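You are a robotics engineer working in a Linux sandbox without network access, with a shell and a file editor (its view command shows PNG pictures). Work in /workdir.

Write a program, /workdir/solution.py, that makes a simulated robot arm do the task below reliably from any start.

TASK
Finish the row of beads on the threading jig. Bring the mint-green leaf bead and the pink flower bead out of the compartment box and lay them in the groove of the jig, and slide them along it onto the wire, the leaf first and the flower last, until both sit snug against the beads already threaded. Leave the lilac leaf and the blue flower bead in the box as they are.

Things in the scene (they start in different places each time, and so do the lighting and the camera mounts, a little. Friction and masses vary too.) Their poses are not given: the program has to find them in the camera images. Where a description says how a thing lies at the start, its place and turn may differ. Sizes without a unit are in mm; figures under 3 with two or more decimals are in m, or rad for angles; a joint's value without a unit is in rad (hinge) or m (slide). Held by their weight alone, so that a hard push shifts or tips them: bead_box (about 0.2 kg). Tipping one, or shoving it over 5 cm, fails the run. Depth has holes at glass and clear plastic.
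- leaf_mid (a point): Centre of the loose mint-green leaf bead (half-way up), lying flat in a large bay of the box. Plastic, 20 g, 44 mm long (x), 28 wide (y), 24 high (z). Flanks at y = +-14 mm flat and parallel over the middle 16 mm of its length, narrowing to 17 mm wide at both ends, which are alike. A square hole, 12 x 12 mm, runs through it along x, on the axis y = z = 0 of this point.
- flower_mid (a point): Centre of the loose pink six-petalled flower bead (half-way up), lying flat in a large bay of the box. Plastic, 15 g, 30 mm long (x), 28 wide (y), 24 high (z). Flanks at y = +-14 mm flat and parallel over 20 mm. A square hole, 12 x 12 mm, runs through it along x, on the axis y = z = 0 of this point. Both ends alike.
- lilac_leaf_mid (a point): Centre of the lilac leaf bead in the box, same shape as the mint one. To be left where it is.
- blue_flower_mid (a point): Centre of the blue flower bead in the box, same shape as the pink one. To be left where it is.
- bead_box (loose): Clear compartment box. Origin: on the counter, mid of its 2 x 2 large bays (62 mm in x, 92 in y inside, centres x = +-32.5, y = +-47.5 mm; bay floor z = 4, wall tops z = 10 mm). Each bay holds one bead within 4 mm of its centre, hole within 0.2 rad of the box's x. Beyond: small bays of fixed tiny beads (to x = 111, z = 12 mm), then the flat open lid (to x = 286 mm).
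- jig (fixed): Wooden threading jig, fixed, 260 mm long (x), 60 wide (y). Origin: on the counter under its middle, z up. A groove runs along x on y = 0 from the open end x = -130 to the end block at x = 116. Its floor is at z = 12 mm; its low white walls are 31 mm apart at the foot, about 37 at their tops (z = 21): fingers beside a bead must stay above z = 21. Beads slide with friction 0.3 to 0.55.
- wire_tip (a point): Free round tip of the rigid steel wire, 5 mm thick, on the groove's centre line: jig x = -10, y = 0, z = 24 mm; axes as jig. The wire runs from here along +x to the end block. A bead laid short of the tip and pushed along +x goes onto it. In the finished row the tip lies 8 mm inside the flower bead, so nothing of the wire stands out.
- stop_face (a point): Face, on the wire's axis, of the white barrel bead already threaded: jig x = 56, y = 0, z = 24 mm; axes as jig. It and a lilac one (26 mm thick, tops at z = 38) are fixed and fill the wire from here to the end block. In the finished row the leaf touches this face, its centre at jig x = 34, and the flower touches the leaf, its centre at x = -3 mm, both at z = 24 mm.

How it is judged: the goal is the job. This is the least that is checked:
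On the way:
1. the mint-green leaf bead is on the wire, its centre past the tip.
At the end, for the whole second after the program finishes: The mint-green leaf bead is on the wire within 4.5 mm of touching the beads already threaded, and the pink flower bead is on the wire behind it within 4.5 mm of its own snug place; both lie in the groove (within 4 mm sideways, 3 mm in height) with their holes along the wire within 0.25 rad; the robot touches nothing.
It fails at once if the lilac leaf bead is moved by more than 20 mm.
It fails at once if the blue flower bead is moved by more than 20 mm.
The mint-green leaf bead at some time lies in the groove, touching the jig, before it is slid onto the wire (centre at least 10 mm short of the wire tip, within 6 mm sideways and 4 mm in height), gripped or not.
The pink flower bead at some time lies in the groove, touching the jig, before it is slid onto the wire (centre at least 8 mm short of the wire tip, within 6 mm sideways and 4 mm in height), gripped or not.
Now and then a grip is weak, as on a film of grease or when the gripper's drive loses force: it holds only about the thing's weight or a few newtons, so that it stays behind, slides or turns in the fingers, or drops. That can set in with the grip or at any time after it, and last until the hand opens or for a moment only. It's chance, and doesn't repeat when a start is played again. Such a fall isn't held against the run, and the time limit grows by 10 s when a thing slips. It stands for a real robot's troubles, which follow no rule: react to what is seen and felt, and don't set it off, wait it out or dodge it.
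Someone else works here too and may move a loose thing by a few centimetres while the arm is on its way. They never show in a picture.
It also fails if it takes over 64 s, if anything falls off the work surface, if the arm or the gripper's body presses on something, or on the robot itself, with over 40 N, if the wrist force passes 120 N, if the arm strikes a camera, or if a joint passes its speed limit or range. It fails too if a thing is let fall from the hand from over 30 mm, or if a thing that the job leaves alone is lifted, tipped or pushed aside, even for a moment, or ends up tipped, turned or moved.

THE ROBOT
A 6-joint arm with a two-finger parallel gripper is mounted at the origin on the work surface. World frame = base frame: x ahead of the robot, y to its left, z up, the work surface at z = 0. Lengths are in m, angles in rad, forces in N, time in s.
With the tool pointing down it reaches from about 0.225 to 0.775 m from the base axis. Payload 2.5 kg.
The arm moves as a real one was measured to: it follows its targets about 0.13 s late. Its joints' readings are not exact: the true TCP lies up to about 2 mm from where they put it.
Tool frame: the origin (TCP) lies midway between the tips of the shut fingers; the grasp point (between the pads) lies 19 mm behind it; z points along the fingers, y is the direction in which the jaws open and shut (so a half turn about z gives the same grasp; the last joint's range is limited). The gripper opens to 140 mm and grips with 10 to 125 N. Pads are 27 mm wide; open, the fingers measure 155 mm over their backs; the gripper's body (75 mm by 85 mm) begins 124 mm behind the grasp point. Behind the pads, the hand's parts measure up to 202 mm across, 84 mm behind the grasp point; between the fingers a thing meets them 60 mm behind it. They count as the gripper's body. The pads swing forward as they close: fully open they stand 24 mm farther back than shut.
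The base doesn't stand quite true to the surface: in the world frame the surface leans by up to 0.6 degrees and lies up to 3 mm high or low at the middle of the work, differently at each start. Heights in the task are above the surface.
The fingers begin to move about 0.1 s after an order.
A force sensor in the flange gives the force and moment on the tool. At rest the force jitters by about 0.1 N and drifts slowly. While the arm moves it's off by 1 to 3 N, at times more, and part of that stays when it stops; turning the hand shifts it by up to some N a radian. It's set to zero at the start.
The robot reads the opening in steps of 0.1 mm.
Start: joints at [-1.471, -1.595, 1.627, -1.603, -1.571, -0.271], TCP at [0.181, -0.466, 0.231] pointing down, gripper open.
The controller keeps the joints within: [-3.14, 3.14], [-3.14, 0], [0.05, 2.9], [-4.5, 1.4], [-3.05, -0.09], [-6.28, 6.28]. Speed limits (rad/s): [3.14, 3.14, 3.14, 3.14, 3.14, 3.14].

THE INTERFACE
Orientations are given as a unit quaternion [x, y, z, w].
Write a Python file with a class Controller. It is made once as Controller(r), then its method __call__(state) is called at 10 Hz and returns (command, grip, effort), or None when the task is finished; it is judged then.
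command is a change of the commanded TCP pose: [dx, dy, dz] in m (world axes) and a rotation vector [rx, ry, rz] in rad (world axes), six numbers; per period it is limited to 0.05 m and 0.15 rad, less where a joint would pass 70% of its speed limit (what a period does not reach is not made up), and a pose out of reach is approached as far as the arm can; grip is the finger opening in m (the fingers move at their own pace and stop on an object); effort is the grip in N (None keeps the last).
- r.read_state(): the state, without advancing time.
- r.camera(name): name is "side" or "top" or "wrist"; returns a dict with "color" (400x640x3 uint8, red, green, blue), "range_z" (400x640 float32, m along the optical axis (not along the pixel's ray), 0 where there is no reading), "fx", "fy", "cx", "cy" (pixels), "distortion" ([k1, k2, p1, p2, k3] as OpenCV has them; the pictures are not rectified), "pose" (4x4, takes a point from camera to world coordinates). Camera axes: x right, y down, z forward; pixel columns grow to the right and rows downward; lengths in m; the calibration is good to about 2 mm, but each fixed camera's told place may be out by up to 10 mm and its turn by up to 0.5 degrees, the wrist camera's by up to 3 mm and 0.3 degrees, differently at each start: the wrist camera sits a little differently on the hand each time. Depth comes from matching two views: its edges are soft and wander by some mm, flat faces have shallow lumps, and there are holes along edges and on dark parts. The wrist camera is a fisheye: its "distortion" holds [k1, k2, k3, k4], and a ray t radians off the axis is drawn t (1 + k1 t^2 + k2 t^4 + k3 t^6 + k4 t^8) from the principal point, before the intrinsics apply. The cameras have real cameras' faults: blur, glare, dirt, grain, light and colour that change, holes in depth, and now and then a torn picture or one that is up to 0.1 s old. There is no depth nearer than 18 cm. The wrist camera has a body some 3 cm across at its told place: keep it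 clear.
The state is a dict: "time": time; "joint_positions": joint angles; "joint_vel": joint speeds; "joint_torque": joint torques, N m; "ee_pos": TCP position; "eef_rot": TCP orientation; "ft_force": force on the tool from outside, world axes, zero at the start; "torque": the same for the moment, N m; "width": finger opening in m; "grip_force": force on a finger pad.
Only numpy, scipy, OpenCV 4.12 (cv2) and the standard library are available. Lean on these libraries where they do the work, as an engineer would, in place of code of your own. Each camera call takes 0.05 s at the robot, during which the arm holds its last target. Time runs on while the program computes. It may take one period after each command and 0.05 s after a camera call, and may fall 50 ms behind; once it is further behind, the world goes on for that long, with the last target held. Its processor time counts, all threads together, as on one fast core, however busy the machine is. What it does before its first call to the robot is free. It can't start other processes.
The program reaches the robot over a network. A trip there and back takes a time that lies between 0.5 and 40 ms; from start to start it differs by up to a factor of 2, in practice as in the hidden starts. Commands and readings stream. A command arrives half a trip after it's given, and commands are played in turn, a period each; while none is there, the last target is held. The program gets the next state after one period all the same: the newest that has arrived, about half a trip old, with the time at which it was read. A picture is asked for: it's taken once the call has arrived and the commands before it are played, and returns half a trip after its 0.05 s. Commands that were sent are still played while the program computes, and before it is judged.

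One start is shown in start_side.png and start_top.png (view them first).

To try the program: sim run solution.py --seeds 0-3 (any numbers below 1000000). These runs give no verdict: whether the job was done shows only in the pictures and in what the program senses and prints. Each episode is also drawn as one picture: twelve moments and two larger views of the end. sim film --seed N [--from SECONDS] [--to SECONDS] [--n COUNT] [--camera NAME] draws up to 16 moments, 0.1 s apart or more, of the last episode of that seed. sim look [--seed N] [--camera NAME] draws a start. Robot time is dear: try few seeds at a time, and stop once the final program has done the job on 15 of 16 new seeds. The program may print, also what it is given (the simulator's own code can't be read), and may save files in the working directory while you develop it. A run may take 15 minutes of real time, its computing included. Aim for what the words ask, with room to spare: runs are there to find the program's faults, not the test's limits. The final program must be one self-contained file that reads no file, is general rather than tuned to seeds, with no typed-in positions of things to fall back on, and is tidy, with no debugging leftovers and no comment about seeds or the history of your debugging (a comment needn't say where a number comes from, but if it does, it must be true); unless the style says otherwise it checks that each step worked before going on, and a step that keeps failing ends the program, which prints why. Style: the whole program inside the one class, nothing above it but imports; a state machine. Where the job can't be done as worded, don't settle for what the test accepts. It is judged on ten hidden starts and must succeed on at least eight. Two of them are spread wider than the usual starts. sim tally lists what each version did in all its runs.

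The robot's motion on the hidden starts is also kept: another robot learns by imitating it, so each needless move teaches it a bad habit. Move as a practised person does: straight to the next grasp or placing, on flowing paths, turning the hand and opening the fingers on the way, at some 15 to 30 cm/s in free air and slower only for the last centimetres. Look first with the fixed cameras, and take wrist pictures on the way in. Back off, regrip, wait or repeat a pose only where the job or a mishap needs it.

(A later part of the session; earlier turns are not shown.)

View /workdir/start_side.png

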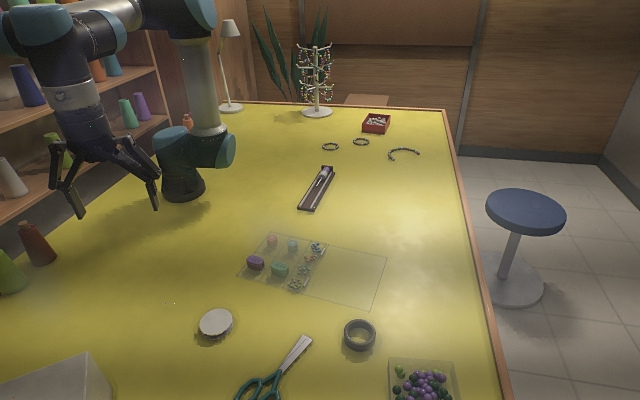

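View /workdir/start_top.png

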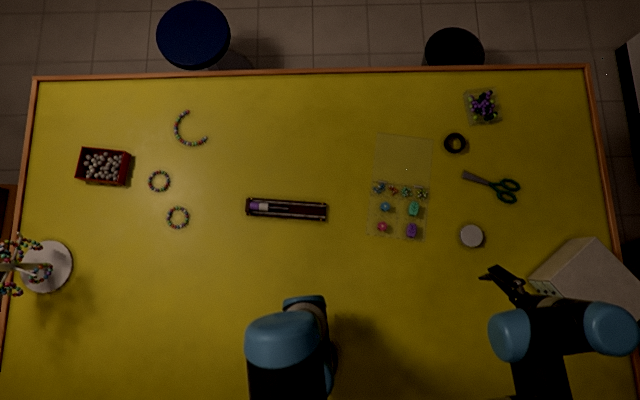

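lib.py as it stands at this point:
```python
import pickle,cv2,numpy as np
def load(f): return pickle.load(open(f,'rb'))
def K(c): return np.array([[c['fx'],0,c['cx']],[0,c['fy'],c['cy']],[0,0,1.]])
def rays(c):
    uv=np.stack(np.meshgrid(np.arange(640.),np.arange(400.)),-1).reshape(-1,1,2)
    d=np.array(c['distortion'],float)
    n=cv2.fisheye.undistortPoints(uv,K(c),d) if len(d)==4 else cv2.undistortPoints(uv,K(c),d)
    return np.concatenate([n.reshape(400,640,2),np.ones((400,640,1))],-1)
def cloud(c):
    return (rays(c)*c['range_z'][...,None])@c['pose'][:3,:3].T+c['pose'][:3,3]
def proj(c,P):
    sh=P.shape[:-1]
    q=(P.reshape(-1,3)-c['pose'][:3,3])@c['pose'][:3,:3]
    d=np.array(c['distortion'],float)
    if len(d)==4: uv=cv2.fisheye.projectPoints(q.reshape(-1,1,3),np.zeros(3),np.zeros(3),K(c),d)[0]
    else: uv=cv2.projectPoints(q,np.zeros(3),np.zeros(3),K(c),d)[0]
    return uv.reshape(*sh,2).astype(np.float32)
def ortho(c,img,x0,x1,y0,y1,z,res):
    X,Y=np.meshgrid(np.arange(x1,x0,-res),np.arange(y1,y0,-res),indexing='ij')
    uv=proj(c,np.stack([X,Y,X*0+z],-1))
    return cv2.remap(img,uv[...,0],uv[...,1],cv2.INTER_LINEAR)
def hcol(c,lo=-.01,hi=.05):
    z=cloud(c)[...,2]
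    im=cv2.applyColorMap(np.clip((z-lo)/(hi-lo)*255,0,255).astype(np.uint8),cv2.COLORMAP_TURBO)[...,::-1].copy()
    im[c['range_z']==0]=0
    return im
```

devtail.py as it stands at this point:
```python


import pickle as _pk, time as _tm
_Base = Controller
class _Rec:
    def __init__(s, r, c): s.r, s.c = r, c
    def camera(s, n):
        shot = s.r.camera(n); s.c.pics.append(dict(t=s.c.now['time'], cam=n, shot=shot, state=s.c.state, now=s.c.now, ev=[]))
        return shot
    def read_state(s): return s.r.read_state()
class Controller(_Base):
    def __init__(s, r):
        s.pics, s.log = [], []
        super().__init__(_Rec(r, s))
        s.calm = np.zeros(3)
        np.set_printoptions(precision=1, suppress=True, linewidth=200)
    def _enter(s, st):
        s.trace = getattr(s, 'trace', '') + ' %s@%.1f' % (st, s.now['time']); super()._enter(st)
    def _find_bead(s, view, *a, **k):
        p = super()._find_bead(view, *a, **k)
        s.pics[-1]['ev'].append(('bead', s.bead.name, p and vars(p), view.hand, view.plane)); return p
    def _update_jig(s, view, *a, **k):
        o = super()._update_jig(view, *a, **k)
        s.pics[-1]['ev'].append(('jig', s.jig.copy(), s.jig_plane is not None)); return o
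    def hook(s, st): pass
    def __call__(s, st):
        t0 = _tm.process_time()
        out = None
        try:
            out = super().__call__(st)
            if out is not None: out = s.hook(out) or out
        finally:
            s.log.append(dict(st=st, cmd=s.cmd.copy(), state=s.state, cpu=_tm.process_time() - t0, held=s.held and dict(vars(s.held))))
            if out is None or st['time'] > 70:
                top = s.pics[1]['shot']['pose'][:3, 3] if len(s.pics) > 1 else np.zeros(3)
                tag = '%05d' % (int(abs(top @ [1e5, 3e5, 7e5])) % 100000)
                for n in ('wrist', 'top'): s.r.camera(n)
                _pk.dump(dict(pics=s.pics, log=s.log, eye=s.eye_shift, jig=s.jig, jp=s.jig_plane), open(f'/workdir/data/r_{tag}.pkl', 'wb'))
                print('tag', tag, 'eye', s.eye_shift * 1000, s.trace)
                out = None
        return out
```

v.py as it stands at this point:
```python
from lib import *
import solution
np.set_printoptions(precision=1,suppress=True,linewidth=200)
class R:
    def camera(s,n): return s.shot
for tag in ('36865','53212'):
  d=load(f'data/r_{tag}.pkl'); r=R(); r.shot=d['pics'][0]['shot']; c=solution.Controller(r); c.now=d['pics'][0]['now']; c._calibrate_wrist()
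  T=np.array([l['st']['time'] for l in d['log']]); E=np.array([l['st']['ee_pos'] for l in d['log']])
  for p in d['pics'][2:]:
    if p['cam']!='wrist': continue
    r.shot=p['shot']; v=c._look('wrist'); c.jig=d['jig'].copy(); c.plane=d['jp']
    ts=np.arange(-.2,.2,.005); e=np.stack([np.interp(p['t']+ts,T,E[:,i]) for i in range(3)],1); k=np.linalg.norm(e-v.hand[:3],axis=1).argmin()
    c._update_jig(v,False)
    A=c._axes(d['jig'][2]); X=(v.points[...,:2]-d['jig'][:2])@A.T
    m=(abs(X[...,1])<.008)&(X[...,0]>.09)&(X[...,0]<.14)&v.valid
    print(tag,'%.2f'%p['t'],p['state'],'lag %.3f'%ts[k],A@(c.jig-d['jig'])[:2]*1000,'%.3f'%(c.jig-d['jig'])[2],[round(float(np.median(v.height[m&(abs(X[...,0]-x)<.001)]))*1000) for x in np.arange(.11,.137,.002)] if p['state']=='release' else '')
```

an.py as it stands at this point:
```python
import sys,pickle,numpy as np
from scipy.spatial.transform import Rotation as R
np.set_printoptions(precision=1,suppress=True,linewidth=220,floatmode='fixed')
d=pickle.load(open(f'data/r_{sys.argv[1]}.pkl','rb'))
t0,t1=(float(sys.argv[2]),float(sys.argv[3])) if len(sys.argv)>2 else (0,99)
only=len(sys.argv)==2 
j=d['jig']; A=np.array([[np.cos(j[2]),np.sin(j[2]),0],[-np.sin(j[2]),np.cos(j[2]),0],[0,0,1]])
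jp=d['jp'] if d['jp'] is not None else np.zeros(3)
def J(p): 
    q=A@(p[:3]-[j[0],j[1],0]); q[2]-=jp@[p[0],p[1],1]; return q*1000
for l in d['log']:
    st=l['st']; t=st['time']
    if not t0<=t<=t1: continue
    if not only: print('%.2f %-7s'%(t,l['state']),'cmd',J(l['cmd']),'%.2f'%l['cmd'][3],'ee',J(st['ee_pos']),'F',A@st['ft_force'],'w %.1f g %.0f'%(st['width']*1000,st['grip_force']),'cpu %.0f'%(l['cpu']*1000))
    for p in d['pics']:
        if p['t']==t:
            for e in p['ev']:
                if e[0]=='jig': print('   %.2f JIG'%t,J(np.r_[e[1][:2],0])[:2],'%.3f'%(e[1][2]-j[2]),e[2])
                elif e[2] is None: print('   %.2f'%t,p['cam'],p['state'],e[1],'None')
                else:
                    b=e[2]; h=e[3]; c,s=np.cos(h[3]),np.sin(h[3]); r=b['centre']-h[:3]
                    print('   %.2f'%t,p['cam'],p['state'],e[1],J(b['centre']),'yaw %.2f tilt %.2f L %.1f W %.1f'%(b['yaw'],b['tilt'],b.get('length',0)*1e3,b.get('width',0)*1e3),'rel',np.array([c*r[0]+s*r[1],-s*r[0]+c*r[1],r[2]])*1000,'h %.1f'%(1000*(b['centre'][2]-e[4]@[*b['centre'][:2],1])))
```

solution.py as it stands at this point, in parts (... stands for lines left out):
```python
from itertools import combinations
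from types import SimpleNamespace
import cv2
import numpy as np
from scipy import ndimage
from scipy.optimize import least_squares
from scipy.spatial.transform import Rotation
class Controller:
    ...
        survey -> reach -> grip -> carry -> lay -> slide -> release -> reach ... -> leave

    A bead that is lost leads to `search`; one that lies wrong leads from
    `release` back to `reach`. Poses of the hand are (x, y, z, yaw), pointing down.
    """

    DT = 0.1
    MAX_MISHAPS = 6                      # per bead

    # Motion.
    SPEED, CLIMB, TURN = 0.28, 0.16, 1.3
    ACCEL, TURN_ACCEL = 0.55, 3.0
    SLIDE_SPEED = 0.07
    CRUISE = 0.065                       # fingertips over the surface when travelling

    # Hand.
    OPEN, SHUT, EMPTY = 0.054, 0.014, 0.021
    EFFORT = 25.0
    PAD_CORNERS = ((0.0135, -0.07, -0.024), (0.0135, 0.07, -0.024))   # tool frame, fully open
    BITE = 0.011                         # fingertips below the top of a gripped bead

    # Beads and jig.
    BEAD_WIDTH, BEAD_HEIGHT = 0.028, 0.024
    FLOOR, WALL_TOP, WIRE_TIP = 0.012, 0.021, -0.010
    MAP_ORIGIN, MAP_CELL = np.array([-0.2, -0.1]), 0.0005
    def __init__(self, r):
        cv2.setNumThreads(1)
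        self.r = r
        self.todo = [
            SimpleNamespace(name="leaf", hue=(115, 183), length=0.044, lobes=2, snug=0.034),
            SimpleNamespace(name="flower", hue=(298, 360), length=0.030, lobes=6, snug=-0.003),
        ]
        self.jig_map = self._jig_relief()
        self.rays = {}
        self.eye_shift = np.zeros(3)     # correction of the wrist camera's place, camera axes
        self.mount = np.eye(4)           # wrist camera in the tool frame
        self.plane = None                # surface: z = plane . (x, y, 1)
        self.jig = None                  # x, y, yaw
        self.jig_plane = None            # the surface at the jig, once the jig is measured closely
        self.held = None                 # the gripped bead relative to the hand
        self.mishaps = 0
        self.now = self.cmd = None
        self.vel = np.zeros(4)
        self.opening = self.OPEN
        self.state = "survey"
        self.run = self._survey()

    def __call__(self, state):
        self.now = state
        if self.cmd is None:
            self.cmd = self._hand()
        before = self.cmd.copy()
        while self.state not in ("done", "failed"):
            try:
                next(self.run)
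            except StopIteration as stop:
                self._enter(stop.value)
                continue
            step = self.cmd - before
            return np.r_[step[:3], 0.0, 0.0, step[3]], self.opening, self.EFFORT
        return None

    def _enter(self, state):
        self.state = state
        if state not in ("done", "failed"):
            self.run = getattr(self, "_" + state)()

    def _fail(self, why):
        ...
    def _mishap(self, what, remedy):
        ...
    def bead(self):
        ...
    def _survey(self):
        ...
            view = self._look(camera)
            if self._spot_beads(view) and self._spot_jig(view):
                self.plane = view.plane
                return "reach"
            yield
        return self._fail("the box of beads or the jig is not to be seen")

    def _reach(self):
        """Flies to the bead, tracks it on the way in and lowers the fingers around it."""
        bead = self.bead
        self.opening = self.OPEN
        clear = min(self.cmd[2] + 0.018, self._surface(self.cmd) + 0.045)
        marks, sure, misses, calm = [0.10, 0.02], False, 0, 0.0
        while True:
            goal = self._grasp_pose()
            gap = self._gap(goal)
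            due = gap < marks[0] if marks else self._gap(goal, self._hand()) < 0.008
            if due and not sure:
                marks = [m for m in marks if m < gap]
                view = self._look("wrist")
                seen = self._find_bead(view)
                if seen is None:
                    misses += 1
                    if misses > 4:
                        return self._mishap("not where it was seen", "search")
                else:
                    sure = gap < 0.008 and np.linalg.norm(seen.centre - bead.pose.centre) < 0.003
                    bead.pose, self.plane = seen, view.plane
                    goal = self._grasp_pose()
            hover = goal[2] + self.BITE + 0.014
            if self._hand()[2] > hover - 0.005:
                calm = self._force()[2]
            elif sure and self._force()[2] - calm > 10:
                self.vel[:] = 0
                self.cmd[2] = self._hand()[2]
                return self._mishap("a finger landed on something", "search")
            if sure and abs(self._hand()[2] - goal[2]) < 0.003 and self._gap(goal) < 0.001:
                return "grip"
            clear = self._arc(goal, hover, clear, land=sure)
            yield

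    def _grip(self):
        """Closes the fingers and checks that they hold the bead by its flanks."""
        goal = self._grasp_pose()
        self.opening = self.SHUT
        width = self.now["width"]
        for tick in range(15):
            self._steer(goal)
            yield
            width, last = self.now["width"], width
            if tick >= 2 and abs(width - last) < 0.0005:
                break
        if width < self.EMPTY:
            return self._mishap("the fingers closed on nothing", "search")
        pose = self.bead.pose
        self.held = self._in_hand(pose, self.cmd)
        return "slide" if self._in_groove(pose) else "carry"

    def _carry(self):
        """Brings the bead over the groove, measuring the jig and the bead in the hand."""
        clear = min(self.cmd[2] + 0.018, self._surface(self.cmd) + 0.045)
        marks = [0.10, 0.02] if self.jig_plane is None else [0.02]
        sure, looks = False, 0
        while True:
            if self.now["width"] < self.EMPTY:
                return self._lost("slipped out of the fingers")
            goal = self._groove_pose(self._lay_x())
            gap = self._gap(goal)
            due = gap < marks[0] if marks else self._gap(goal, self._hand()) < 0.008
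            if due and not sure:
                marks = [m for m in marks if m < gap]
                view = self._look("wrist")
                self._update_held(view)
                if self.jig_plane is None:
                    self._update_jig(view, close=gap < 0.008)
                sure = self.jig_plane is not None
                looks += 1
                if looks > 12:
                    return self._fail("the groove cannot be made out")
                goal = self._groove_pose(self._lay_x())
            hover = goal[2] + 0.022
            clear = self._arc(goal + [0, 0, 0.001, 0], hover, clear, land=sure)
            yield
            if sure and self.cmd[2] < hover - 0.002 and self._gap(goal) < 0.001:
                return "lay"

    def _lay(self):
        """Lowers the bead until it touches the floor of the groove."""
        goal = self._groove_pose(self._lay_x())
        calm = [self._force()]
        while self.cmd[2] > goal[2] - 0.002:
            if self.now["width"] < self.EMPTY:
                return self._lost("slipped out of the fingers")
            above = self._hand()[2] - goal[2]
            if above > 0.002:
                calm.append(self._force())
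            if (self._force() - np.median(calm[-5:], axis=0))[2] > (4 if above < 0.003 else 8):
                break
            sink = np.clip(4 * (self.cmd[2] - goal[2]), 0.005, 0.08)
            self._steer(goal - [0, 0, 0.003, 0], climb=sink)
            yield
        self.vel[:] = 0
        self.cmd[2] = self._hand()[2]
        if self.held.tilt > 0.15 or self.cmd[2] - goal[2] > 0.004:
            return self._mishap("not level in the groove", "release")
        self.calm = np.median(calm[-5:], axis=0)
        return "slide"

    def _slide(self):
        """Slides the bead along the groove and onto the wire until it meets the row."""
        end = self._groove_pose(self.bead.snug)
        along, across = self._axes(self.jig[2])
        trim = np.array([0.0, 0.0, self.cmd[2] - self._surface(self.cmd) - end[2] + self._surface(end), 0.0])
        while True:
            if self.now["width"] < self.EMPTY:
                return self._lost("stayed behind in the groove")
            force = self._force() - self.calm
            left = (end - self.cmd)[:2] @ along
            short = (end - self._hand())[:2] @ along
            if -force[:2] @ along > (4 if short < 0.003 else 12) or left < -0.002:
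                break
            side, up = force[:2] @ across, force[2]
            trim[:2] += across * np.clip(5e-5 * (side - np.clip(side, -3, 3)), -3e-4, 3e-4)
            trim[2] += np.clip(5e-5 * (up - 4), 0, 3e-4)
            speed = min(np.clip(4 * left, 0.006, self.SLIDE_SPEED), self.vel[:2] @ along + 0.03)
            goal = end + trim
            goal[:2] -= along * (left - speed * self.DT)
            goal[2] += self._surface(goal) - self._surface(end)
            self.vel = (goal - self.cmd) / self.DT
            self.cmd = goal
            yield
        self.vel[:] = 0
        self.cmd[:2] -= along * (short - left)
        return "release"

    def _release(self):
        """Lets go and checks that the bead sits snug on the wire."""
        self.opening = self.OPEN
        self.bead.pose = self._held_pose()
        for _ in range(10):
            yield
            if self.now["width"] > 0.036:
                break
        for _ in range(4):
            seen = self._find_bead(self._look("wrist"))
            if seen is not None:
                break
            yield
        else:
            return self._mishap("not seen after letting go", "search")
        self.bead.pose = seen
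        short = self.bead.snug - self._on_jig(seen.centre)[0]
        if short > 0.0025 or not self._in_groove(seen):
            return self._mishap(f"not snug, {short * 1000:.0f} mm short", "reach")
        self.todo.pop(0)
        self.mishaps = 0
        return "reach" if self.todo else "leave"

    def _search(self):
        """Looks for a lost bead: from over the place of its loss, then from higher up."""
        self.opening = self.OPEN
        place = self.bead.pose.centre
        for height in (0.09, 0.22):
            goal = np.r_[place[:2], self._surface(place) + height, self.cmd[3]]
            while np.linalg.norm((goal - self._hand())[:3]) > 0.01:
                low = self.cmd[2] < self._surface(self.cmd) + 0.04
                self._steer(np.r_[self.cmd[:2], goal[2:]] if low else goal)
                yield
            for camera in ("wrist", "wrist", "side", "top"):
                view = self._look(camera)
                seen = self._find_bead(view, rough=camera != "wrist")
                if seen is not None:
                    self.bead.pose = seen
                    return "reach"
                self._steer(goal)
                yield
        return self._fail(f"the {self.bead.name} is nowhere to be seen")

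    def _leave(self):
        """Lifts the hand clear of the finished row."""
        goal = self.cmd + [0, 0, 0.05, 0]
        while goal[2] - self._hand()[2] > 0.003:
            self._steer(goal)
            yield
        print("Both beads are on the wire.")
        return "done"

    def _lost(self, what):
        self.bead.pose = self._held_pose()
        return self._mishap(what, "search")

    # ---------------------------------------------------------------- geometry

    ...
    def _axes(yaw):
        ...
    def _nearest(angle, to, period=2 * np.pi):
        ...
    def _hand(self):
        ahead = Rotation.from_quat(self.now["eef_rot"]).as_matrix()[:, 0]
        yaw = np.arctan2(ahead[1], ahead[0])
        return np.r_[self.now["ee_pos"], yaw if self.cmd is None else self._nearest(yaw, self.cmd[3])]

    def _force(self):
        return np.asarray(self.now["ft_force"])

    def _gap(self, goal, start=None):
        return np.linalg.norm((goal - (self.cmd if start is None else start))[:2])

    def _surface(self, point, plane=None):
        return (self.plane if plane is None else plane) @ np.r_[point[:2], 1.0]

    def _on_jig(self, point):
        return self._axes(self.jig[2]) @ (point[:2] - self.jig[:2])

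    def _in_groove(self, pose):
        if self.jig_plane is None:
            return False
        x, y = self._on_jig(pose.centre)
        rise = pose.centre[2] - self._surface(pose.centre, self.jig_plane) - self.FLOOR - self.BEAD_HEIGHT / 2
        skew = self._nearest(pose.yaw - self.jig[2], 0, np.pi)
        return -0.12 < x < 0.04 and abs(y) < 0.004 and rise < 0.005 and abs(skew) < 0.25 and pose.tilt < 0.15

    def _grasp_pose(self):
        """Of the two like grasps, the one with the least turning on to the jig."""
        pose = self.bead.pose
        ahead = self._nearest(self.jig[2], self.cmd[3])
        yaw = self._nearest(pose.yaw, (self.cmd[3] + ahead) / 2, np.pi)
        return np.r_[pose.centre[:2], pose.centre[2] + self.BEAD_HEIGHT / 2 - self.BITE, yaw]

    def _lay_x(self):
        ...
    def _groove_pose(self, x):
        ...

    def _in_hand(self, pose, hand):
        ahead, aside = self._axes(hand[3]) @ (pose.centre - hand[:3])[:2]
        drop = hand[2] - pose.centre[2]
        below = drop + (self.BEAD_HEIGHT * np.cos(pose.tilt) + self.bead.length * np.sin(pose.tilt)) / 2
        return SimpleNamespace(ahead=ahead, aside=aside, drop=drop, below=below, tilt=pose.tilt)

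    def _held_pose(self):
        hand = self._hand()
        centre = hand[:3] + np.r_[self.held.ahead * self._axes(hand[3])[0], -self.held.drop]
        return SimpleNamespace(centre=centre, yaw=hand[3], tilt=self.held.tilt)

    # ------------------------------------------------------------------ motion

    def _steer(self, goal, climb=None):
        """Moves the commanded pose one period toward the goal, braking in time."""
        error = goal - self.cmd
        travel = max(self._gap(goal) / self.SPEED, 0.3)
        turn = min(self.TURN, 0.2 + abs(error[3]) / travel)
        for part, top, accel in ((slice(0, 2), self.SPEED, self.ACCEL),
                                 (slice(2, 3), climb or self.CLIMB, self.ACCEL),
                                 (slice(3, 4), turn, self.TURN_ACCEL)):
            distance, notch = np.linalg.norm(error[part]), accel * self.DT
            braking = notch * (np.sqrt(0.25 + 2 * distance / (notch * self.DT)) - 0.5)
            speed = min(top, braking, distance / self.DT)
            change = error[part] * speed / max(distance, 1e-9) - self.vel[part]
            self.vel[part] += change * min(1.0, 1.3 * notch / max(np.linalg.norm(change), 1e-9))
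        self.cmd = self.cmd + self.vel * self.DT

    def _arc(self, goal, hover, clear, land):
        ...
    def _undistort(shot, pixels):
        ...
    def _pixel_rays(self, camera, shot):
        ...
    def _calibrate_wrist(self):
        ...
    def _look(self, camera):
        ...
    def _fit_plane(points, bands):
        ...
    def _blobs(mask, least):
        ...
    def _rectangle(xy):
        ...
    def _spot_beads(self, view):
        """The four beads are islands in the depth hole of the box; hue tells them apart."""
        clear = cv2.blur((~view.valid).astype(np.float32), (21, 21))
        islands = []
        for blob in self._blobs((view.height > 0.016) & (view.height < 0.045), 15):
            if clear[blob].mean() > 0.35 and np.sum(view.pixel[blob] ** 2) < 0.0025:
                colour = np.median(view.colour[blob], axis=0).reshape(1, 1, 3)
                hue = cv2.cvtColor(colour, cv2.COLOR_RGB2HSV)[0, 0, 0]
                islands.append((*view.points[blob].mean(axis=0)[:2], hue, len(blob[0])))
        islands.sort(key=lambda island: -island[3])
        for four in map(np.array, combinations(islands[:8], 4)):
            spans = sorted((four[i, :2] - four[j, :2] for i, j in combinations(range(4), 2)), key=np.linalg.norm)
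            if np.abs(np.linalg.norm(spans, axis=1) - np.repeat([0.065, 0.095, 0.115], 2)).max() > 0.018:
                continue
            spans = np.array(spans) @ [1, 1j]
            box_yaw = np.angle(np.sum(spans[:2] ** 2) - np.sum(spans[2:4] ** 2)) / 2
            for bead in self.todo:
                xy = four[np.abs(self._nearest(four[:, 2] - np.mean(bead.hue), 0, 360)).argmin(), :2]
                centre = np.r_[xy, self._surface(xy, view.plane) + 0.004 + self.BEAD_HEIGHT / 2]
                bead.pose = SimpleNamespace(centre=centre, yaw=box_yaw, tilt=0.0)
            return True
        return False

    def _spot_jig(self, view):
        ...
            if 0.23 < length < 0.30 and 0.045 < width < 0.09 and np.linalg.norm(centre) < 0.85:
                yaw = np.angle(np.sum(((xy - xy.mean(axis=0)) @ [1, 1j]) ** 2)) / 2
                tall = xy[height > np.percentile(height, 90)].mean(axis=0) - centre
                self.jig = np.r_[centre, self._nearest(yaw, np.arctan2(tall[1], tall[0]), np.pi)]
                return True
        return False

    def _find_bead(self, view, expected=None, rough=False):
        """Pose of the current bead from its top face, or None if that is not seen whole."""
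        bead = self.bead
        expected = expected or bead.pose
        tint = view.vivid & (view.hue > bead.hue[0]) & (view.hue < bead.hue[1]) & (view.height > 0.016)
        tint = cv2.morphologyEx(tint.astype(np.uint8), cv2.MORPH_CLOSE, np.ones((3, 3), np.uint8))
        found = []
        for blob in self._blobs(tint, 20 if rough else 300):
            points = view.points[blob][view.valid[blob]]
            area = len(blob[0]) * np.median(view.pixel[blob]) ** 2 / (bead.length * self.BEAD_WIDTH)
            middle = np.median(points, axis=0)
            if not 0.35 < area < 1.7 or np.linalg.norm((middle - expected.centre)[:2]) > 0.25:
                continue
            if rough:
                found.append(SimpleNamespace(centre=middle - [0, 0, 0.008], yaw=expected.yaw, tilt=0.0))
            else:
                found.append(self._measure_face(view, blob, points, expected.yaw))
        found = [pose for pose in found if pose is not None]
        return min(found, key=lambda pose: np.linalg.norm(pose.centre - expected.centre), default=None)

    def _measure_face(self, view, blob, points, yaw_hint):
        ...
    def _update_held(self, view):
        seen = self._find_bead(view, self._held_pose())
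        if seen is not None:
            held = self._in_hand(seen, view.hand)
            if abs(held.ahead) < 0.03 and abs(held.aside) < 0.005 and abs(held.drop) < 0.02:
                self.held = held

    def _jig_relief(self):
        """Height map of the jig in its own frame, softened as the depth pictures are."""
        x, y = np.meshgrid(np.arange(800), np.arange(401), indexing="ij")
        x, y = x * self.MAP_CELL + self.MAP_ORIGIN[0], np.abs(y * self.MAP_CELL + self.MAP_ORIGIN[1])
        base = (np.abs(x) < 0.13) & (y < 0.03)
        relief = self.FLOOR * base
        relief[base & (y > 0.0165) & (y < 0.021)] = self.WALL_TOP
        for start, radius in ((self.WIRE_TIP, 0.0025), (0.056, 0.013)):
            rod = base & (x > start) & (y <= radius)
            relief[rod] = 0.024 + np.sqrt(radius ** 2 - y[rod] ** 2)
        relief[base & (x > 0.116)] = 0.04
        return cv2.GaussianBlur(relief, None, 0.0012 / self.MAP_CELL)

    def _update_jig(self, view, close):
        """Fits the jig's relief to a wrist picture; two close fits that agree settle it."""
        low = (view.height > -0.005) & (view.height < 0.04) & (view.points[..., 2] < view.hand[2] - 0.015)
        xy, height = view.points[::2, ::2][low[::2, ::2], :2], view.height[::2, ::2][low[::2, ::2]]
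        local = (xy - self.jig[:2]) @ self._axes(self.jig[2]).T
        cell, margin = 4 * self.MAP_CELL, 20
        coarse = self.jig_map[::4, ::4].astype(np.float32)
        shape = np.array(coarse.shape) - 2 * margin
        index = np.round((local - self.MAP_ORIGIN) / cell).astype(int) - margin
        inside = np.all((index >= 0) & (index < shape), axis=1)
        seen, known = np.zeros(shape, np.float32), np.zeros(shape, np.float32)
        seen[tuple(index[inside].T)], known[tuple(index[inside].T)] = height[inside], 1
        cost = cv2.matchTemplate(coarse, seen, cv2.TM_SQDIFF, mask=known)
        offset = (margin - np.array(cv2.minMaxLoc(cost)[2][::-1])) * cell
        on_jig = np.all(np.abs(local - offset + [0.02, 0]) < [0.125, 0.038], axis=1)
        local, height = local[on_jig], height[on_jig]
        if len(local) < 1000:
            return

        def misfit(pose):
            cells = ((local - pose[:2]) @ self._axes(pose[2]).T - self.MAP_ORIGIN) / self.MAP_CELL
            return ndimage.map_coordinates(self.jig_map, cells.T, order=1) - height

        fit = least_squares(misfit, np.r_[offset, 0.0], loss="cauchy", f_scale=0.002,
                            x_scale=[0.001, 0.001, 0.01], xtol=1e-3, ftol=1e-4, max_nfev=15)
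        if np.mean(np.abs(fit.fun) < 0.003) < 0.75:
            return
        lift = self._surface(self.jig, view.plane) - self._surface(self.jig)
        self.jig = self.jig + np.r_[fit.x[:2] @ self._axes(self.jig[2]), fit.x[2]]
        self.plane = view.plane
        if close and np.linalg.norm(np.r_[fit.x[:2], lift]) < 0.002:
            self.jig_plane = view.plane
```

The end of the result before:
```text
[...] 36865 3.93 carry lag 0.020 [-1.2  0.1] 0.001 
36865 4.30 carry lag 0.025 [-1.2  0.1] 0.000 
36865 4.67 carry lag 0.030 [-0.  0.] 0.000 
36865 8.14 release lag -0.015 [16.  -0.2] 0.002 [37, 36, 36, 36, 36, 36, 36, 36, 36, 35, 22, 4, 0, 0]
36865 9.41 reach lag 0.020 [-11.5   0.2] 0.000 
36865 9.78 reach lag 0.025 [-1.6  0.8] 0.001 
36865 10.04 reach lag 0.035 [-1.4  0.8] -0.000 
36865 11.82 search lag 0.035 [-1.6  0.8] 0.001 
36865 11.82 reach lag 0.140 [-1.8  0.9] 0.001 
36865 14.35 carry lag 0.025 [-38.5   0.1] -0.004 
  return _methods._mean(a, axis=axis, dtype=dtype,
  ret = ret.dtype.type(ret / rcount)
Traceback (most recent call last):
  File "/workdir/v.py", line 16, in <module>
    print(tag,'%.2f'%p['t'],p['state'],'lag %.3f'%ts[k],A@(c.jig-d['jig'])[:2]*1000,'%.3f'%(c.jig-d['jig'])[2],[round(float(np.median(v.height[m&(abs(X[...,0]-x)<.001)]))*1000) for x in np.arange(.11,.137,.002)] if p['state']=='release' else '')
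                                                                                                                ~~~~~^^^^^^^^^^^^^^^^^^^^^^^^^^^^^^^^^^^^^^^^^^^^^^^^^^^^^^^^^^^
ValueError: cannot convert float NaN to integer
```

```bash
cd /workdir; cat > ed.py <<'E'
import re
s=open('solution.py').read()
def between(a,b,new):
    global s
    i=s.index(a); j=s.index(b,i); s=s[:i]+new+s[j:]
def rep(a,b):
    global s
    assert s.count(a)==1,(a,s.count(a)); s=s.replace(a,b)
rep('''    MAX_MISHAPS = 6                      # per bead
''','''    MAX_MISHAPS = 6                      # per bead
    MAX_STATE_TIME = 12.0
''')
rep('0.28, 0.16, 1.3','0.26, 0.15, 1.2')
rep('OPEN, SHUT, EMPTY = 0.054, 0.014, 0.021','OPEN, SHUT = 0.056, 0.012')
rep('hue=(115, 183)','hue=(115, 192)')
rep('''        self.state = "survey"
        self.run = self._survey()
''','''        self.resting = 0                 # periods since the commanded pose last moved
        self.calm = np.zeros(3)          # force reading with the bead touching nothing
        self.state, self.since = "survey", 0.0
        self.run = self._survey()
''')
rep('''        before = self.cmd.copy()
''','''        if state["time"] - self.since > self.MAX_STATE_TIME:
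            self._enter(self._fail("the step takes too long"))
        if self.resting > 5 and self.state in ("reach", "carry", "search"):
            self.cmd = self._hand()      # the arm does not make up what a period failed to reach
        before = self.cmd.copy()
''')
rep('''            step = self.cmd - before
''','''            step = self.cmd - before
            self.resting = 0 if np.abs(step).max() > 1e-5 else self.resting + 1
''')
rep('''        self.state = state
        if state not''','''        self.state, self.since, self.resting = state, self.now["time"], 0
        if state not''')
between('    def _reach(self)','    def _leave(self)','''    def _reach(self):
        """Flies to the bead, tracks it on the way in and lowers the fingers around it."""
        bead = self.bead
        self.opening = self.OPEN
        clear = self._clear_height()
        early, sure, looks, calm = not bead.pose.whole, False, 0, self._force()[2]
        while True:
            goal = self._grasp_pose()
            near = self._gap(goal, self._hand()) < 0.02
            if not sure and (near or early and self._gap(goal) < 0.09):
                early, looks, last = False, looks + 1, bead.pose
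                self._track_beads(self._look("wrist"))
                sure = (near and bead.pose is not last and last.whole and bead.pose.whole
                        and np.linalg.norm(bead.pose.centre - last.centre) < 0.003)
                if not sure and looks > 7:
                    return self._mishap("not clearly seen from above", "search")
                goal = self._grasp_pose()
            top = goal[2] + self.BITE
            if self._hand()[2] > top + 0.006:
                calm = self._force()[2]
            elif sure and self._force()[2] - calm > 10:
                self._halt()
                return self._mishap("a finger landed on something", "search")
            if sure and abs(self._hand()[2] - goal[2]) < 0.004 and self._gap(goal) < 0.001:
                return "grip"
            clear = self._arc(goal, max(top + 0.014, self._surface(goal) + 0.042), clear, land=sure)
            yield

    def _grip(self):
        """Closes the fingers and checks that they hold the bead by its flanks."""
        goal, pose = self._grasp_pose(), self.bead.pose
        self.opening = self.SHUT
        width = self.now["width"]
        for tick in range(15):
            self._steer(goal)
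            yield
            width, last = self.now["width"], width
            if tick >= 2 and abs(width - last) < 0.0005:
                break
        if self._empty():
            return self._mishap("the fingers closed on nothing", "search")
        self.held = self._in_hand(pose, self.cmd)
        if self._in_groove(pose):
            self.calm = self._force()
            return "slide"
        return "carry"

    def _carry(self):
        """Brings the bead over the groove, measuring the jig and the bead in the hand."""
        clear = self._clear_height()
        early, sure, looks = self.jig_plane is None, False, 0
        while not self._empty():
            goal = self._groove_pose(self._lay_x())
            near = self._gap(goal, self._hand()) < 0.02
            if not sure and (near or early and self._gap(goal) < 0.07):
                early, looks = False, looks + 1
                view = self._look("wrist")
                self._update_held(view)
                if self.jig_plane is None:
                    self._update_jig(view, near)
                sure = near and self.jig_plane is not None
                if not sure and looks > 12:
                    return self._fail("the groove cannot be made out")
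                goal = self._groove_pose(self._lay_x())
            hover = goal[2] + 0.022
            clear = self._arc(goal + [0, 0, 0.002, 0], hover, clear, land=sure)
            yield
            if sure and self.cmd[2] < hover - 0.002 and self._gap(goal) < 0.001:
                return "lay"
        return self._lost("slipped out of the fingers")

    def _lay(self):
        """Lowers the bead until it touches the floor of the groove."""
        goal = self._groove_pose(self._lay_x())
        free = [self._force()]
        while self.cmd[2] > goal[2] - 0.003:
            if self._empty():
                return self._lost("slipped out of the fingers")
            above = self._hand()[2] - goal[2]
            self.calm = np.median(free[-5:], axis=0)
            if (self._force() - self.calm)[2] > (3 if above < 0.002 else 8):
                break
            if above > 0.002:
                free.append(self._force())
            self._steer(goal - [0, 0, 0.004, 0], climb=np.clip(6 * (self.cmd[2] - goal[2]), 0.005, 0.1))
            yield
        self._halt()
        if self.held.tilt > 0.15 or self.cmd[2] - goal[2] > 0.004:
            return self._mishap("not level in the groove", "release")
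        self.cmd[2] = max(self.cmd[2], goal[2] - 0.001)
        return "slide"

    def _slide(self):
        """Slides the bead along the groove and onto the wire until it meets the row."""
        end = self._groove_pose(self.bead.snug)
        along, across = self._axes(self.jig[2])
        lean = self.jig_plane[:2] @ along
        while not self._empty():
            force = self._force() - self.calm
            left, short = (end - self.cmd)[:2] @ along, (end - self._hand())[:2] @ along
            stopped = -force[:2] @ along > (3.5 if short < 0.004 else 12)
            if stopped or left < -0.005:
                if stopped and abs(short) < 0.003:
                    self.jig[:2] -= along * short      # touch tells the row's place better than sight
                self.vel[:] = 0
                self.cmd[:2] -= along * (short - left)
                return "release"
            speed = min(np.clip(5 * left, 0.006, self.SLIDE_SPEED), self.vel[:2] @ along + 0.035)
            rub = force[:2] @ across
            give = np.clip(0.0005 * (rub - np.clip(rub, -3, 3)), -0.003, 0.003)
            rise = np.clip(0.0002 * (force[2] - 1.5), -0.001, 0.003)
            self.vel = np.r_[speed * along + give * across, speed * lean + rise, 0.0]
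            self.vel[3] = np.clip(end[3] - self.cmd[3], -0.03, 0.03) / self.DT
            self.cmd = self.cmd + self.vel * self.DT
            yield
        return self._lost("stayed behind in the groove")

    def _release(self):
        """Lets go and checks that the bead sits snug on the wire."""
        bead = self.bead
        self.opening = self.OPEN
        bead.pose = self._held_pose()
        for _ in range(10):
            yield
            if self.now["width"] > 0.036:
                break
        for _ in range(3):
            view = self._look("wrist")
            seen = self._bead_at(view, bead.pose) or self._find_bead(view, bead)
            if seen is not None and seen.whole:
                break
            yield
        else:
            return self._mishap("not seen after letting go", "search")
        bead.pose = seen
        if not self._seated(seen):
            return self._mishap("not snug on the wire", "reach")
        return self._next_bead()

    def _search(self):
        """Looks for a lost bead: from over its last known place, then from farther off."""
        bead = self.bead
        self.opening = self.OPEN
        place, clear = bead.pose.centre, self._clear_height()
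        for back, height in ((0.0, 0.07), (0.07, 0.16)):
            xy = place[:2] - back * self._axes(self.cmd[3])[0]
            goal = np.r_[xy, self._surface(xy) + height, self.cmd[3]]
            cameras, tick = ["wrist", "top", "side"], 0
            while cameras:
                clear = self._arc(goal, goal[2], clear, land=False)
                yield
                tick += 1
                arrived = np.linalg.norm((goal - self._hand())[:3]) < 0.01
                if arrived or tick % 3 == 0:
                    camera = cameras.pop(0) if arrived else "wrist"
                    view = self._look(camera)
                    seen = self._find_bead(view, bead) if camera == "wrist" else self._glimpse_bead(view, bead)
                    if seen is not None and (seen.whole or self._gap(seen.centre, place) > 0.01):
                        bead.pose = seen
                        return "reach"
        return self._fail(f"the {bead.name} is nowhere to be seen in a pose that can be gripped")

''')
rep('''    def _lost(self, what):''','''    def _next_bead(self):
        self.todo.pop(0)
        self.mishaps = 0
        return "reach" if self.todo else "leave"

    def _lost(self, what):''')
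rep('''    def _gap(self, goal, start=None):
        return np.linalg.norm((goal - (self.cmd if start is None else start))[:2])
''','''    def _empty(self):
        return self.now["width"] < self.SHUT + 0.003

    def _gap(self, goal, start=None):
        """Level distance to the goal, by default from the commanded pose."""
        return np.linalg.norm(goal[:2] - (self.cmd if start is None else start)[:2])

    @staticmethod
    def _pose(centre, yaw, tilt=0.0, whole=False):
        """A bead's pose; `whole` if it was measured on its entire top face."""
        return SimpleNamespace(centre=centre, yaw=yaw, tilt=tilt, whole=whole)
''')
rep('''        return self._axes(self.jig[2]) @ (point[:2] - self.jig[:2])''','''        return (point[..., :2] - self.jig[:2]) @ self._axes(self.jig[2]).T''')
rep('''    def _grasp_pose(self):''','''    def _seated(self, pose):
        return self._in_groove(pose) and self._on_jig(pose.centre)[0] > self.bead.snug - 0.0025

    def _grasp_pose(self):''')
rep('SimpleNamespace(centre=centre, yaw=hand[3], tilt=self.held.tilt)','self._pose(centre, hand[3], self.held.tilt)')
rep('SimpleNamespace(centre=centre, yaw=box_yaw, tilt=0.0)','self._pose(centre, box_yaw)')
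between('    def _steer(self','            distance, notch','''    def _halt(self):
        """Stops a descent at the height that the hand has reached."""
        self.vel[:] = 0
        self.cmd[2] = self._hand()[2]

    def _clear_height(self):
        """How high the hand must come before it may move sideways."""
        return min(self.cmd[2] + 0.018, self._surface(self.cmd) + 0.045)

    def _steer(self, goal, climb=None):
        """Moves the commanded pose one period toward the goal; turn and travel end together."""
        error = goal - self.cmd
        gap, angle = self._gap(goal), abs(error[3])
        time = max(gap / self.SPEED, angle / self.TURN, self.DT)
        for part, top, accel in ((slice(0, 2), min(self.SPEED, 0.02 + gap / time), self.ACCEL),
                                 (slice(2, 3), climb or self.CLIMB, self.ACCEL),
                                 (slice(3, 4), min(self.TURN, 0.15 + angle / time), self.TURN_ACCEL)):
''')
between('    def _find_bead(self','    def _jig_relief(self','''    def _tinted(self, view, bead):
        """Pixels of the bead's colour that stand high enough to be its top."""
        return view.vivid & (view.hue > bead.hue[0]) & (view.hue < bead.hue[1]) & (view.height > 0.016)

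    def _glimpse_bead(self, view, bead):
        """Rough place of a bead in a fixed camera's picture, or None."""
        found = []
        for blob in self._blobs(self._tinted(view, bead), 20):
            centre = np.median(view.points[blob], axis=0)
            if np.sum(view.pixel[blob] ** 2) < 0.0025 and self._gap(centre, bead.pose.centre) < 0.25:
                centre[2] = self._surface(centre) + np.max(view.height[blob]) - self.BEAD_HEIGHT / 2
                found.append(self._pose(centre, bead.pose.yaw))
        return min(found, key=lambda pose: self._gap(pose.centre, bead.pose.centre), default=None)

    def _track_beads(self, view):
        """Updates the beads still to be threaded from a wrist picture."""
        self.plane = view.plane
        for bead in self.todo:
            seen = self._find_bead(view, bead)
            if seen is not None and (seen.whole or not bead.pose.whole
                                     or self._gap(seen.centre, bead.pose.centre) > 0.012):
                bead.pose = seen

    def _find_bead(self, view, bead):
        """A bead in a wrist picture, or None: colour tells which it is, depth where it lies."""
        tinted = self._tinted(view, bead)
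        found = []
        for blob in sorted(self._blobs(tinted, 80), key=lambda blob: -len(blob[0]))[:4]:
            pose = self._measure_face(view, bead, blob, bead.pose.yaw, tinted)
            if pose is not None and self._gap(pose.centre, bead.pose.centre) < (0.3 if pose.whole else 0.06):
                found.append(pose)
        return min(found, key=lambda pose: (not pose.whole, self._gap(pose.centre, bead.pose.centre)), default=None)

    def _bead_at(self, view, expected):
        """The current bead, by depth alone, where it is expected; None unless seen whole."""
        top = expected.centre + [0, 0, self.BEAD_HEIGHT / 2]
        reach = np.array([0.007, 0.007, 0.012])
        seed = np.nonzero(cv2.inRange(view.points, top - reach, top + reach))
        pose = self._measure_face(view, self.bead, seed, expected.yaw) if len(seed[0]) > 80 else None
        return pose if pose is not None and pose.whole else None

    def _measure_face(self, view, bead, seed, yaw_hint, tinted=None):
        """Grows seed pixels into the flat top face of a bead and returns the bead's pose."""
        seeded = np.zeros(view.valid.shape, bool)
        seeded[seed] = True
        window = tuple(slice(max(int(np.median(index)) - 80, 0), int(np.median(index)) + 80) for index in seed)
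        points = view.points[window]
        ahead, aside = np.moveaxis((points[..., :2] - view.hand[:2]) @ self._axes(view.hand[3]).T, -1, 0)
        fingers = ((np.abs(ahead) < 0.018) & (np.abs(aside) > self.now["width"] / 2 - 0.0015)
                   & (points[..., 2] > view.hand[2] - 0.004))
        usable = view.valid[window] & ~fingers
        if self.jig_plane is not None:
            x, y = np.moveaxis(self._on_jig(points), -1, 0)
            usable &= (x < bead.snug + bead.length / 2 + 0.001) | (np.abs(y) > 0.02) | (view.height[window] > 0.042)
        face = seeded[window] & usable
        for _ in range(2):
            if face.sum() < 60:
                return None
            plane = self._fit_plane(points[face], (0.006, 0.003, 0.002, 0.0015))
            upward = np.array([-plane[0], -plane[1], 1.0])
            level = (usable & (np.abs(points @ upward - plane[2] + 0.001) < 0.004)).astype(np.uint8)
            level = cv2.morphologyEx(level, cv2.MORPH_CLOSE, np.ones((3, 3), np.uint8))
            level = cv2.morphologyEx(level, cv2.MORPH_OPEN, np.ones((7, 7), np.uint8))
            labels = cv2.connectedComponents(level)[1]
            votes = np.bincount(labels[face], minlength=2)[1:]
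            region = ndimage.binary_fill_holes(labels == 1 + votes.argmax()) & (votes.max() > 0)
            face = region & usable
        if face.sum() < 200 or tinted is not None and tinted[window][face].mean() < 0.25:
            return None
        rays = view.rays[window][region] @ view.turn.T
        spots = view.eye + rays * ((plane[2] - view.eye @ upward) / (rays @ upward))[:, None]
        middle = spots.mean(axis=0)
        spokes = (spots - middle)[:, :2] @ [1, 1j]
        yaw = self._nearest(np.angle(np.sum(spokes ** bead.lobes)) / bead.lobes, yaw_hint, 2 * np.pi / bead.lobes)
        length, width = np.ptp(spots[:, :2] @ self._axes(yaw).T, axis=0)
        normal = upward / np.linalg.norm(upward)
        if length > bead.length + 0.008 or width > self.BEAD_WIDTH + 0.008 or normal[2] < 0.7:
            return None
        whole = abs(length - bead.length) < 0.005 and width > min(0.024, self.now["width"] - 0.006)
        pose = self._pose(middle - normal * self.BEAD_HEIGHT / 2, yaw if whole else yaw_hint, np.arccos(normal[2]), whole)
        pose.length, pose.width = length, width
        return pose

    def _update_held(self, view):
        """Measures how the bead sits in the fingers."""
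        seen = self._bead_at(view, self._held_pose(view.hand))
        if seen is not None:
            self.held = self._in_hand(seen, view.hand)

''')
rep('''    def _held_pose(self):
        hand = self._hand()
''','''    def _held_pose(self, hand):
''')
s=s.replace('self._held_pose()','self._held_pose(self._hand())')
rep('''        ahead, aside = self._axes(hand[3]) @ (pose.centre - hand[:3])[:2]
''','''        ahead = self._axes(hand[3])[0] @ (pose.centre - hand[:3])[:2]
''')
rep('ahead=ahead, aside=aside, ','ahead=ahead, ')
rep('base = (np.abs(x) < 0.13) & (y < 0.03)','base = (x > -0.1315) & (x < 0.13) & (y < 0.03)')
rep('relief[base & (x > 0.116)] = 0.04','relief[base & (x > 0.116)] = 0.036')
rep('view.points[::2, ::2][low[::2, ::2], :2], view.height[::2, ::2][low[::2, ::2]]','view.points[::2, ::2][low[::2, ::2], :2], view.height[::2, ::2][low[::2, ::2]]')
rep('np.linalg.norm(np.r_[fit.x[:2], lift]) < 0.002','np.all(np.abs(np.r_[fit.x[:2], lift]) < [0.003, 0.0015, 0.0015])')
open('solution.py','w').write(s)
t=open('devtail.py').read()
i=t.index('    def _find_bead'); j=t.index('    def _update_jig')
t=t[:i]+'''    def _find_bead(s, view, bead):
        p = super()._find_bead(view, bead)
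        s.pics[-1]['ev'].append(('bead', bead.name, p and dict(vars(p)), view.hand, view.plane)); return p
    def _bead_at(s, view, e):
        p = super()._bead_at(view, e)
        s.pics[-1]['ev'].append(('bead', 'AT', p and dict(vars(p)), view.hand, view.plane)); return p
'''+t[j:]
t=t.replace("ev=[]))","ev=[], snap=_cp.deepcopy({k: getattr(s.c, k) for k in ('todo','jig','jig_plane','plane','held','cmd','eye_shift','mount')})))").replace("import pickle as _pk,","import copy as _cp, pickle as _pk,")
open('devtail.py','w').write(t)
E
python3 ed.py; sed -i "s/'yaw %.2f tilt/'W' if b.get('whole') else 'part','yaw %.2f tilt/" an.py; cat > v.py <<'E'
from lib import *
import solution,time
np.set_printoptions(precision=1,suppress=True,linewidth=200)
class R:
    def camera(s,n): return s.shot
for tag in ('36865','53212'):
  d=load(f'data/r_{tag}.pkl'); r=R(); r.shot=d['pics'][0]['shot']; c=solution.Controller(r); c.now=d['pics'][0]['now']; c._calibrate_wrist()
  r.shot=d['pics'][1]['shot']; v=c._look('top'); c._spot_beads(v); c.jig=d['jig']; c.plane=d['jp']; c.cmd=c._hand()
  for p in d['pics'][2:-2]:
    r.shot=p['shot']; c.now=p['now']; v=c._look('wrist'); c.jig_plane=d['jp'] if p['t']>6 else None
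    if p['t']>9 and len(c.todo)==2: c.todo.pop(0)
    t=time.time()
    if p['state'] in('carry','release'): out=[c._bead_at(v,c._pose(v.hand[:3]-[0,0,.001],v.hand[3]))]
    else:
        out=[c._find_bead(v,b) for b in c.todo]; c._track_beads(v)
    t=time.time()-t
    for q in out: print(tag,'%.2f'%p['t'],p['state'],'%.0fms'%(t*1000),q and (q.whole,c._on_jig(q.centre)*1000,np.r_[c._axes(v.hand[3])@(q.centre-v.hand[:3])[:2],q.centre[2]-v.hand[2]]*1000,'%.2f %.2f'%(q.yaw,q.tilt),np.array([q.length,q.width])*1000))
E
python3 v.py
```

```text
36865 1.23 reach 94ms (np.True_, array([-261.1,  110.2]), array([ 54.3, 105.7, -90.6]), '-0.32 0.01', array([44.2, 29.4]))
36865 1.23 reach 94ms (np.True_, array([-276.9,   54.6]), array([110.8, 118.1, -90.4]), '-0.23 0.02', array([29.6, 28.8]))
36865 1.60 reach 102ms (np.True_, array([-260.8,  109.9]), array([ 23. ,  36.1, -57.3]), '-0.27 0.02', array([43.3, 29. ]))
36865 1.60 reach 102ms (np.True_, array([-276. ,   53.4]), array([ 81.2,  43. , -57.3]), '-0.21 0.03', array([28.5, 26.7]))
36865 1.97 reach 105ms (np.True_, array([-260.7,  109.6]), array([  2.3,   4.3, -31. ]), '-0.27 0.02', array([44. , 27.9]))
36865 1.97 reach 105ms (np.True_, array([-276. ,   53.8]), array([ 58.8,  16.7, -30.9]), '-0.19 0.01', array([28.3, 27.5]))
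36865 3.93 carry 11ms (np.True_, array([-152.3,   52.2]), array([ 0.5,  0.3, -1.2]), '0.35 0.02', array([45.5, 23.8]))
36865 4.30 carry 10ms (np.True_, array([-82.4,  16.9]), array([ 0.7,  0.2, -1.1]), '0.75 0.02', array([43.8, 23.7]))
36865 4.67 carry 11ms (np.True_, array([-48.,   1.]), array([ 0.5,  0. , -1.1]), '1.16 0.01', array([44.8, 24.2]))
36865 8.14 release 17ms (np.True_, array([34.7,  0.3]), array([ 0. ,  0.3, -1.6]), '1.71 0.01', array([46.2, 27.7]))
36865 9.41 reach 28ms (np.False_, array([-273.3,   60.9]), array([-34.7, 102. , -48.8]), '-0.19 0.09', array([15.9, 26.7]))
36865 9.78 reach 43ms (np.True_, array([-272.4,   57.1]), array([  3.2,  31.9, -45.5]), '0.33 0.02', array([27.8, 25.8]))
36865 10.04 reach 45ms (np.True_, array([-275.8,   55.1]), array([  0.6,   7.1, -33.1]), '-0.19 0.03', array([29.4, 26.9]))
36865 11.82 search 31ms (np.True_, array([-276.,   55.]), array([ -2.9,  12.9, -73.9]), '-0.22 0.02', array([28.4, 27.2]))
36865 11.82 reach 43ms (np.True_, array([-276.2,   54.7]), array([ -2.3,   8.9, -74. ]), '-0.22 0.03', array([28. , 27.1]))
36865 14.35 carry 12ms (np.True_, array([-79.2,   9.4]), array([ 1.3,  0. , -1.1]), '1.97 0.02', array([28.9, 23.5]))
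36865 17.12 release 17ms (np.True_, array([-3.2,  0.2]), array([ 0.4,  0.2, -0.9]), '1.72 0.01', array([30.7, 25.8]))
53212 1.93 reach 99ms (np.True_, array([-337.1,  -81.9]), array([ 96. ,  48.9, -72.7]), '0.12 0.00', array([44. , 30.1]))
53212 1.93 reach 99ms (np.True_, array([-256.7,   -3.3]), array([ 21. , 132.6, -72.5]), '0.07 0.01', array([28.3, 28. ]))
53212 2.30 reach 88ms (np.True_, array([-336.1,  -82.5]), array([ 32.6,   9.7, -48.5]), '0.09 0.01', array([43.8, 27.4]))
53212 2.30 reach 88ms (np.False_, array([-254.5,   -6.8]), array([-28.6, 102.7, -48.5]), '0.07 0.04', array([22.2, 29.6]))
53212 2.57 reach 51ms (np.True_, array([-335.9,  -82.6]), array([  6.3,   2.1, -33.6]), '0.13 0.00', array([44.2, 27.5]))
53212 2.57 reach 51ms None
53212 4.64 carry 12ms (np.True_, array([-137.3,  -20.2]), array([ 1.7,  0.6, -1.3]), '1.12 0.00', array([43.6, 23.3]))
53212 4.91 carry 11ms (np.True_, array([-86.9,  -7.1]), array([ 2.2,  0.3, -1.2]), '1.27 0.01', array([44. , 24.8]))
53212 5.17 carry 14ms (np.True_, array([-58.2,  -1.6]), array([ 2.1, -0.3, -1.3]), '1.48 0.00', array([43.6, 23.4]))
53212 8.75 release 12ms (np.True_, array([36.2, -0.2]), array([ 1.3, -0.2, -1.3]), '1.47 0.01', array([43.7, 27. ]))
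53212 9.82 reach 16ms None
53212 10.28 reach 22ms (np.False_, array([-257.9,   -9. ]), array([ -0.3, -46. , -42.8]), '0.07 0.14', array([15.6, 20. ]))
53212 10.56 reach 28ms (np.True_, array([-253.3,   -3.7]), array([  7.2, -18. , -27.5]), '0.08 0.03', array([28.8, 25.8]))
53212 10.93 reach 22ms (np.True_, array([-254.5,   -3.7]), array([  2. ,  -3.4, -27.5]), '0.08 0.01', array([28.8, 26.7]))
53212 12.99 carry 10ms (np.True_, array([-83.9,  -3.5]), array([-0.9, -3.4, -1.2]), '1.01 0.01', array([26.1, 21.6]))
53212 16.26 release 10ms (np.True_, array([ 0.7, -1.8]), array([ 2. , -1.8, -1.4]), '1.43 0.02', array([26.8, 25.3]))
53212 16.43 release 16ms (np.True_, array([-0.6,  0. ]), array([ 0.9,  0. , -1.5]), '1.49 0.01', array([28.2, 26.2]))
```

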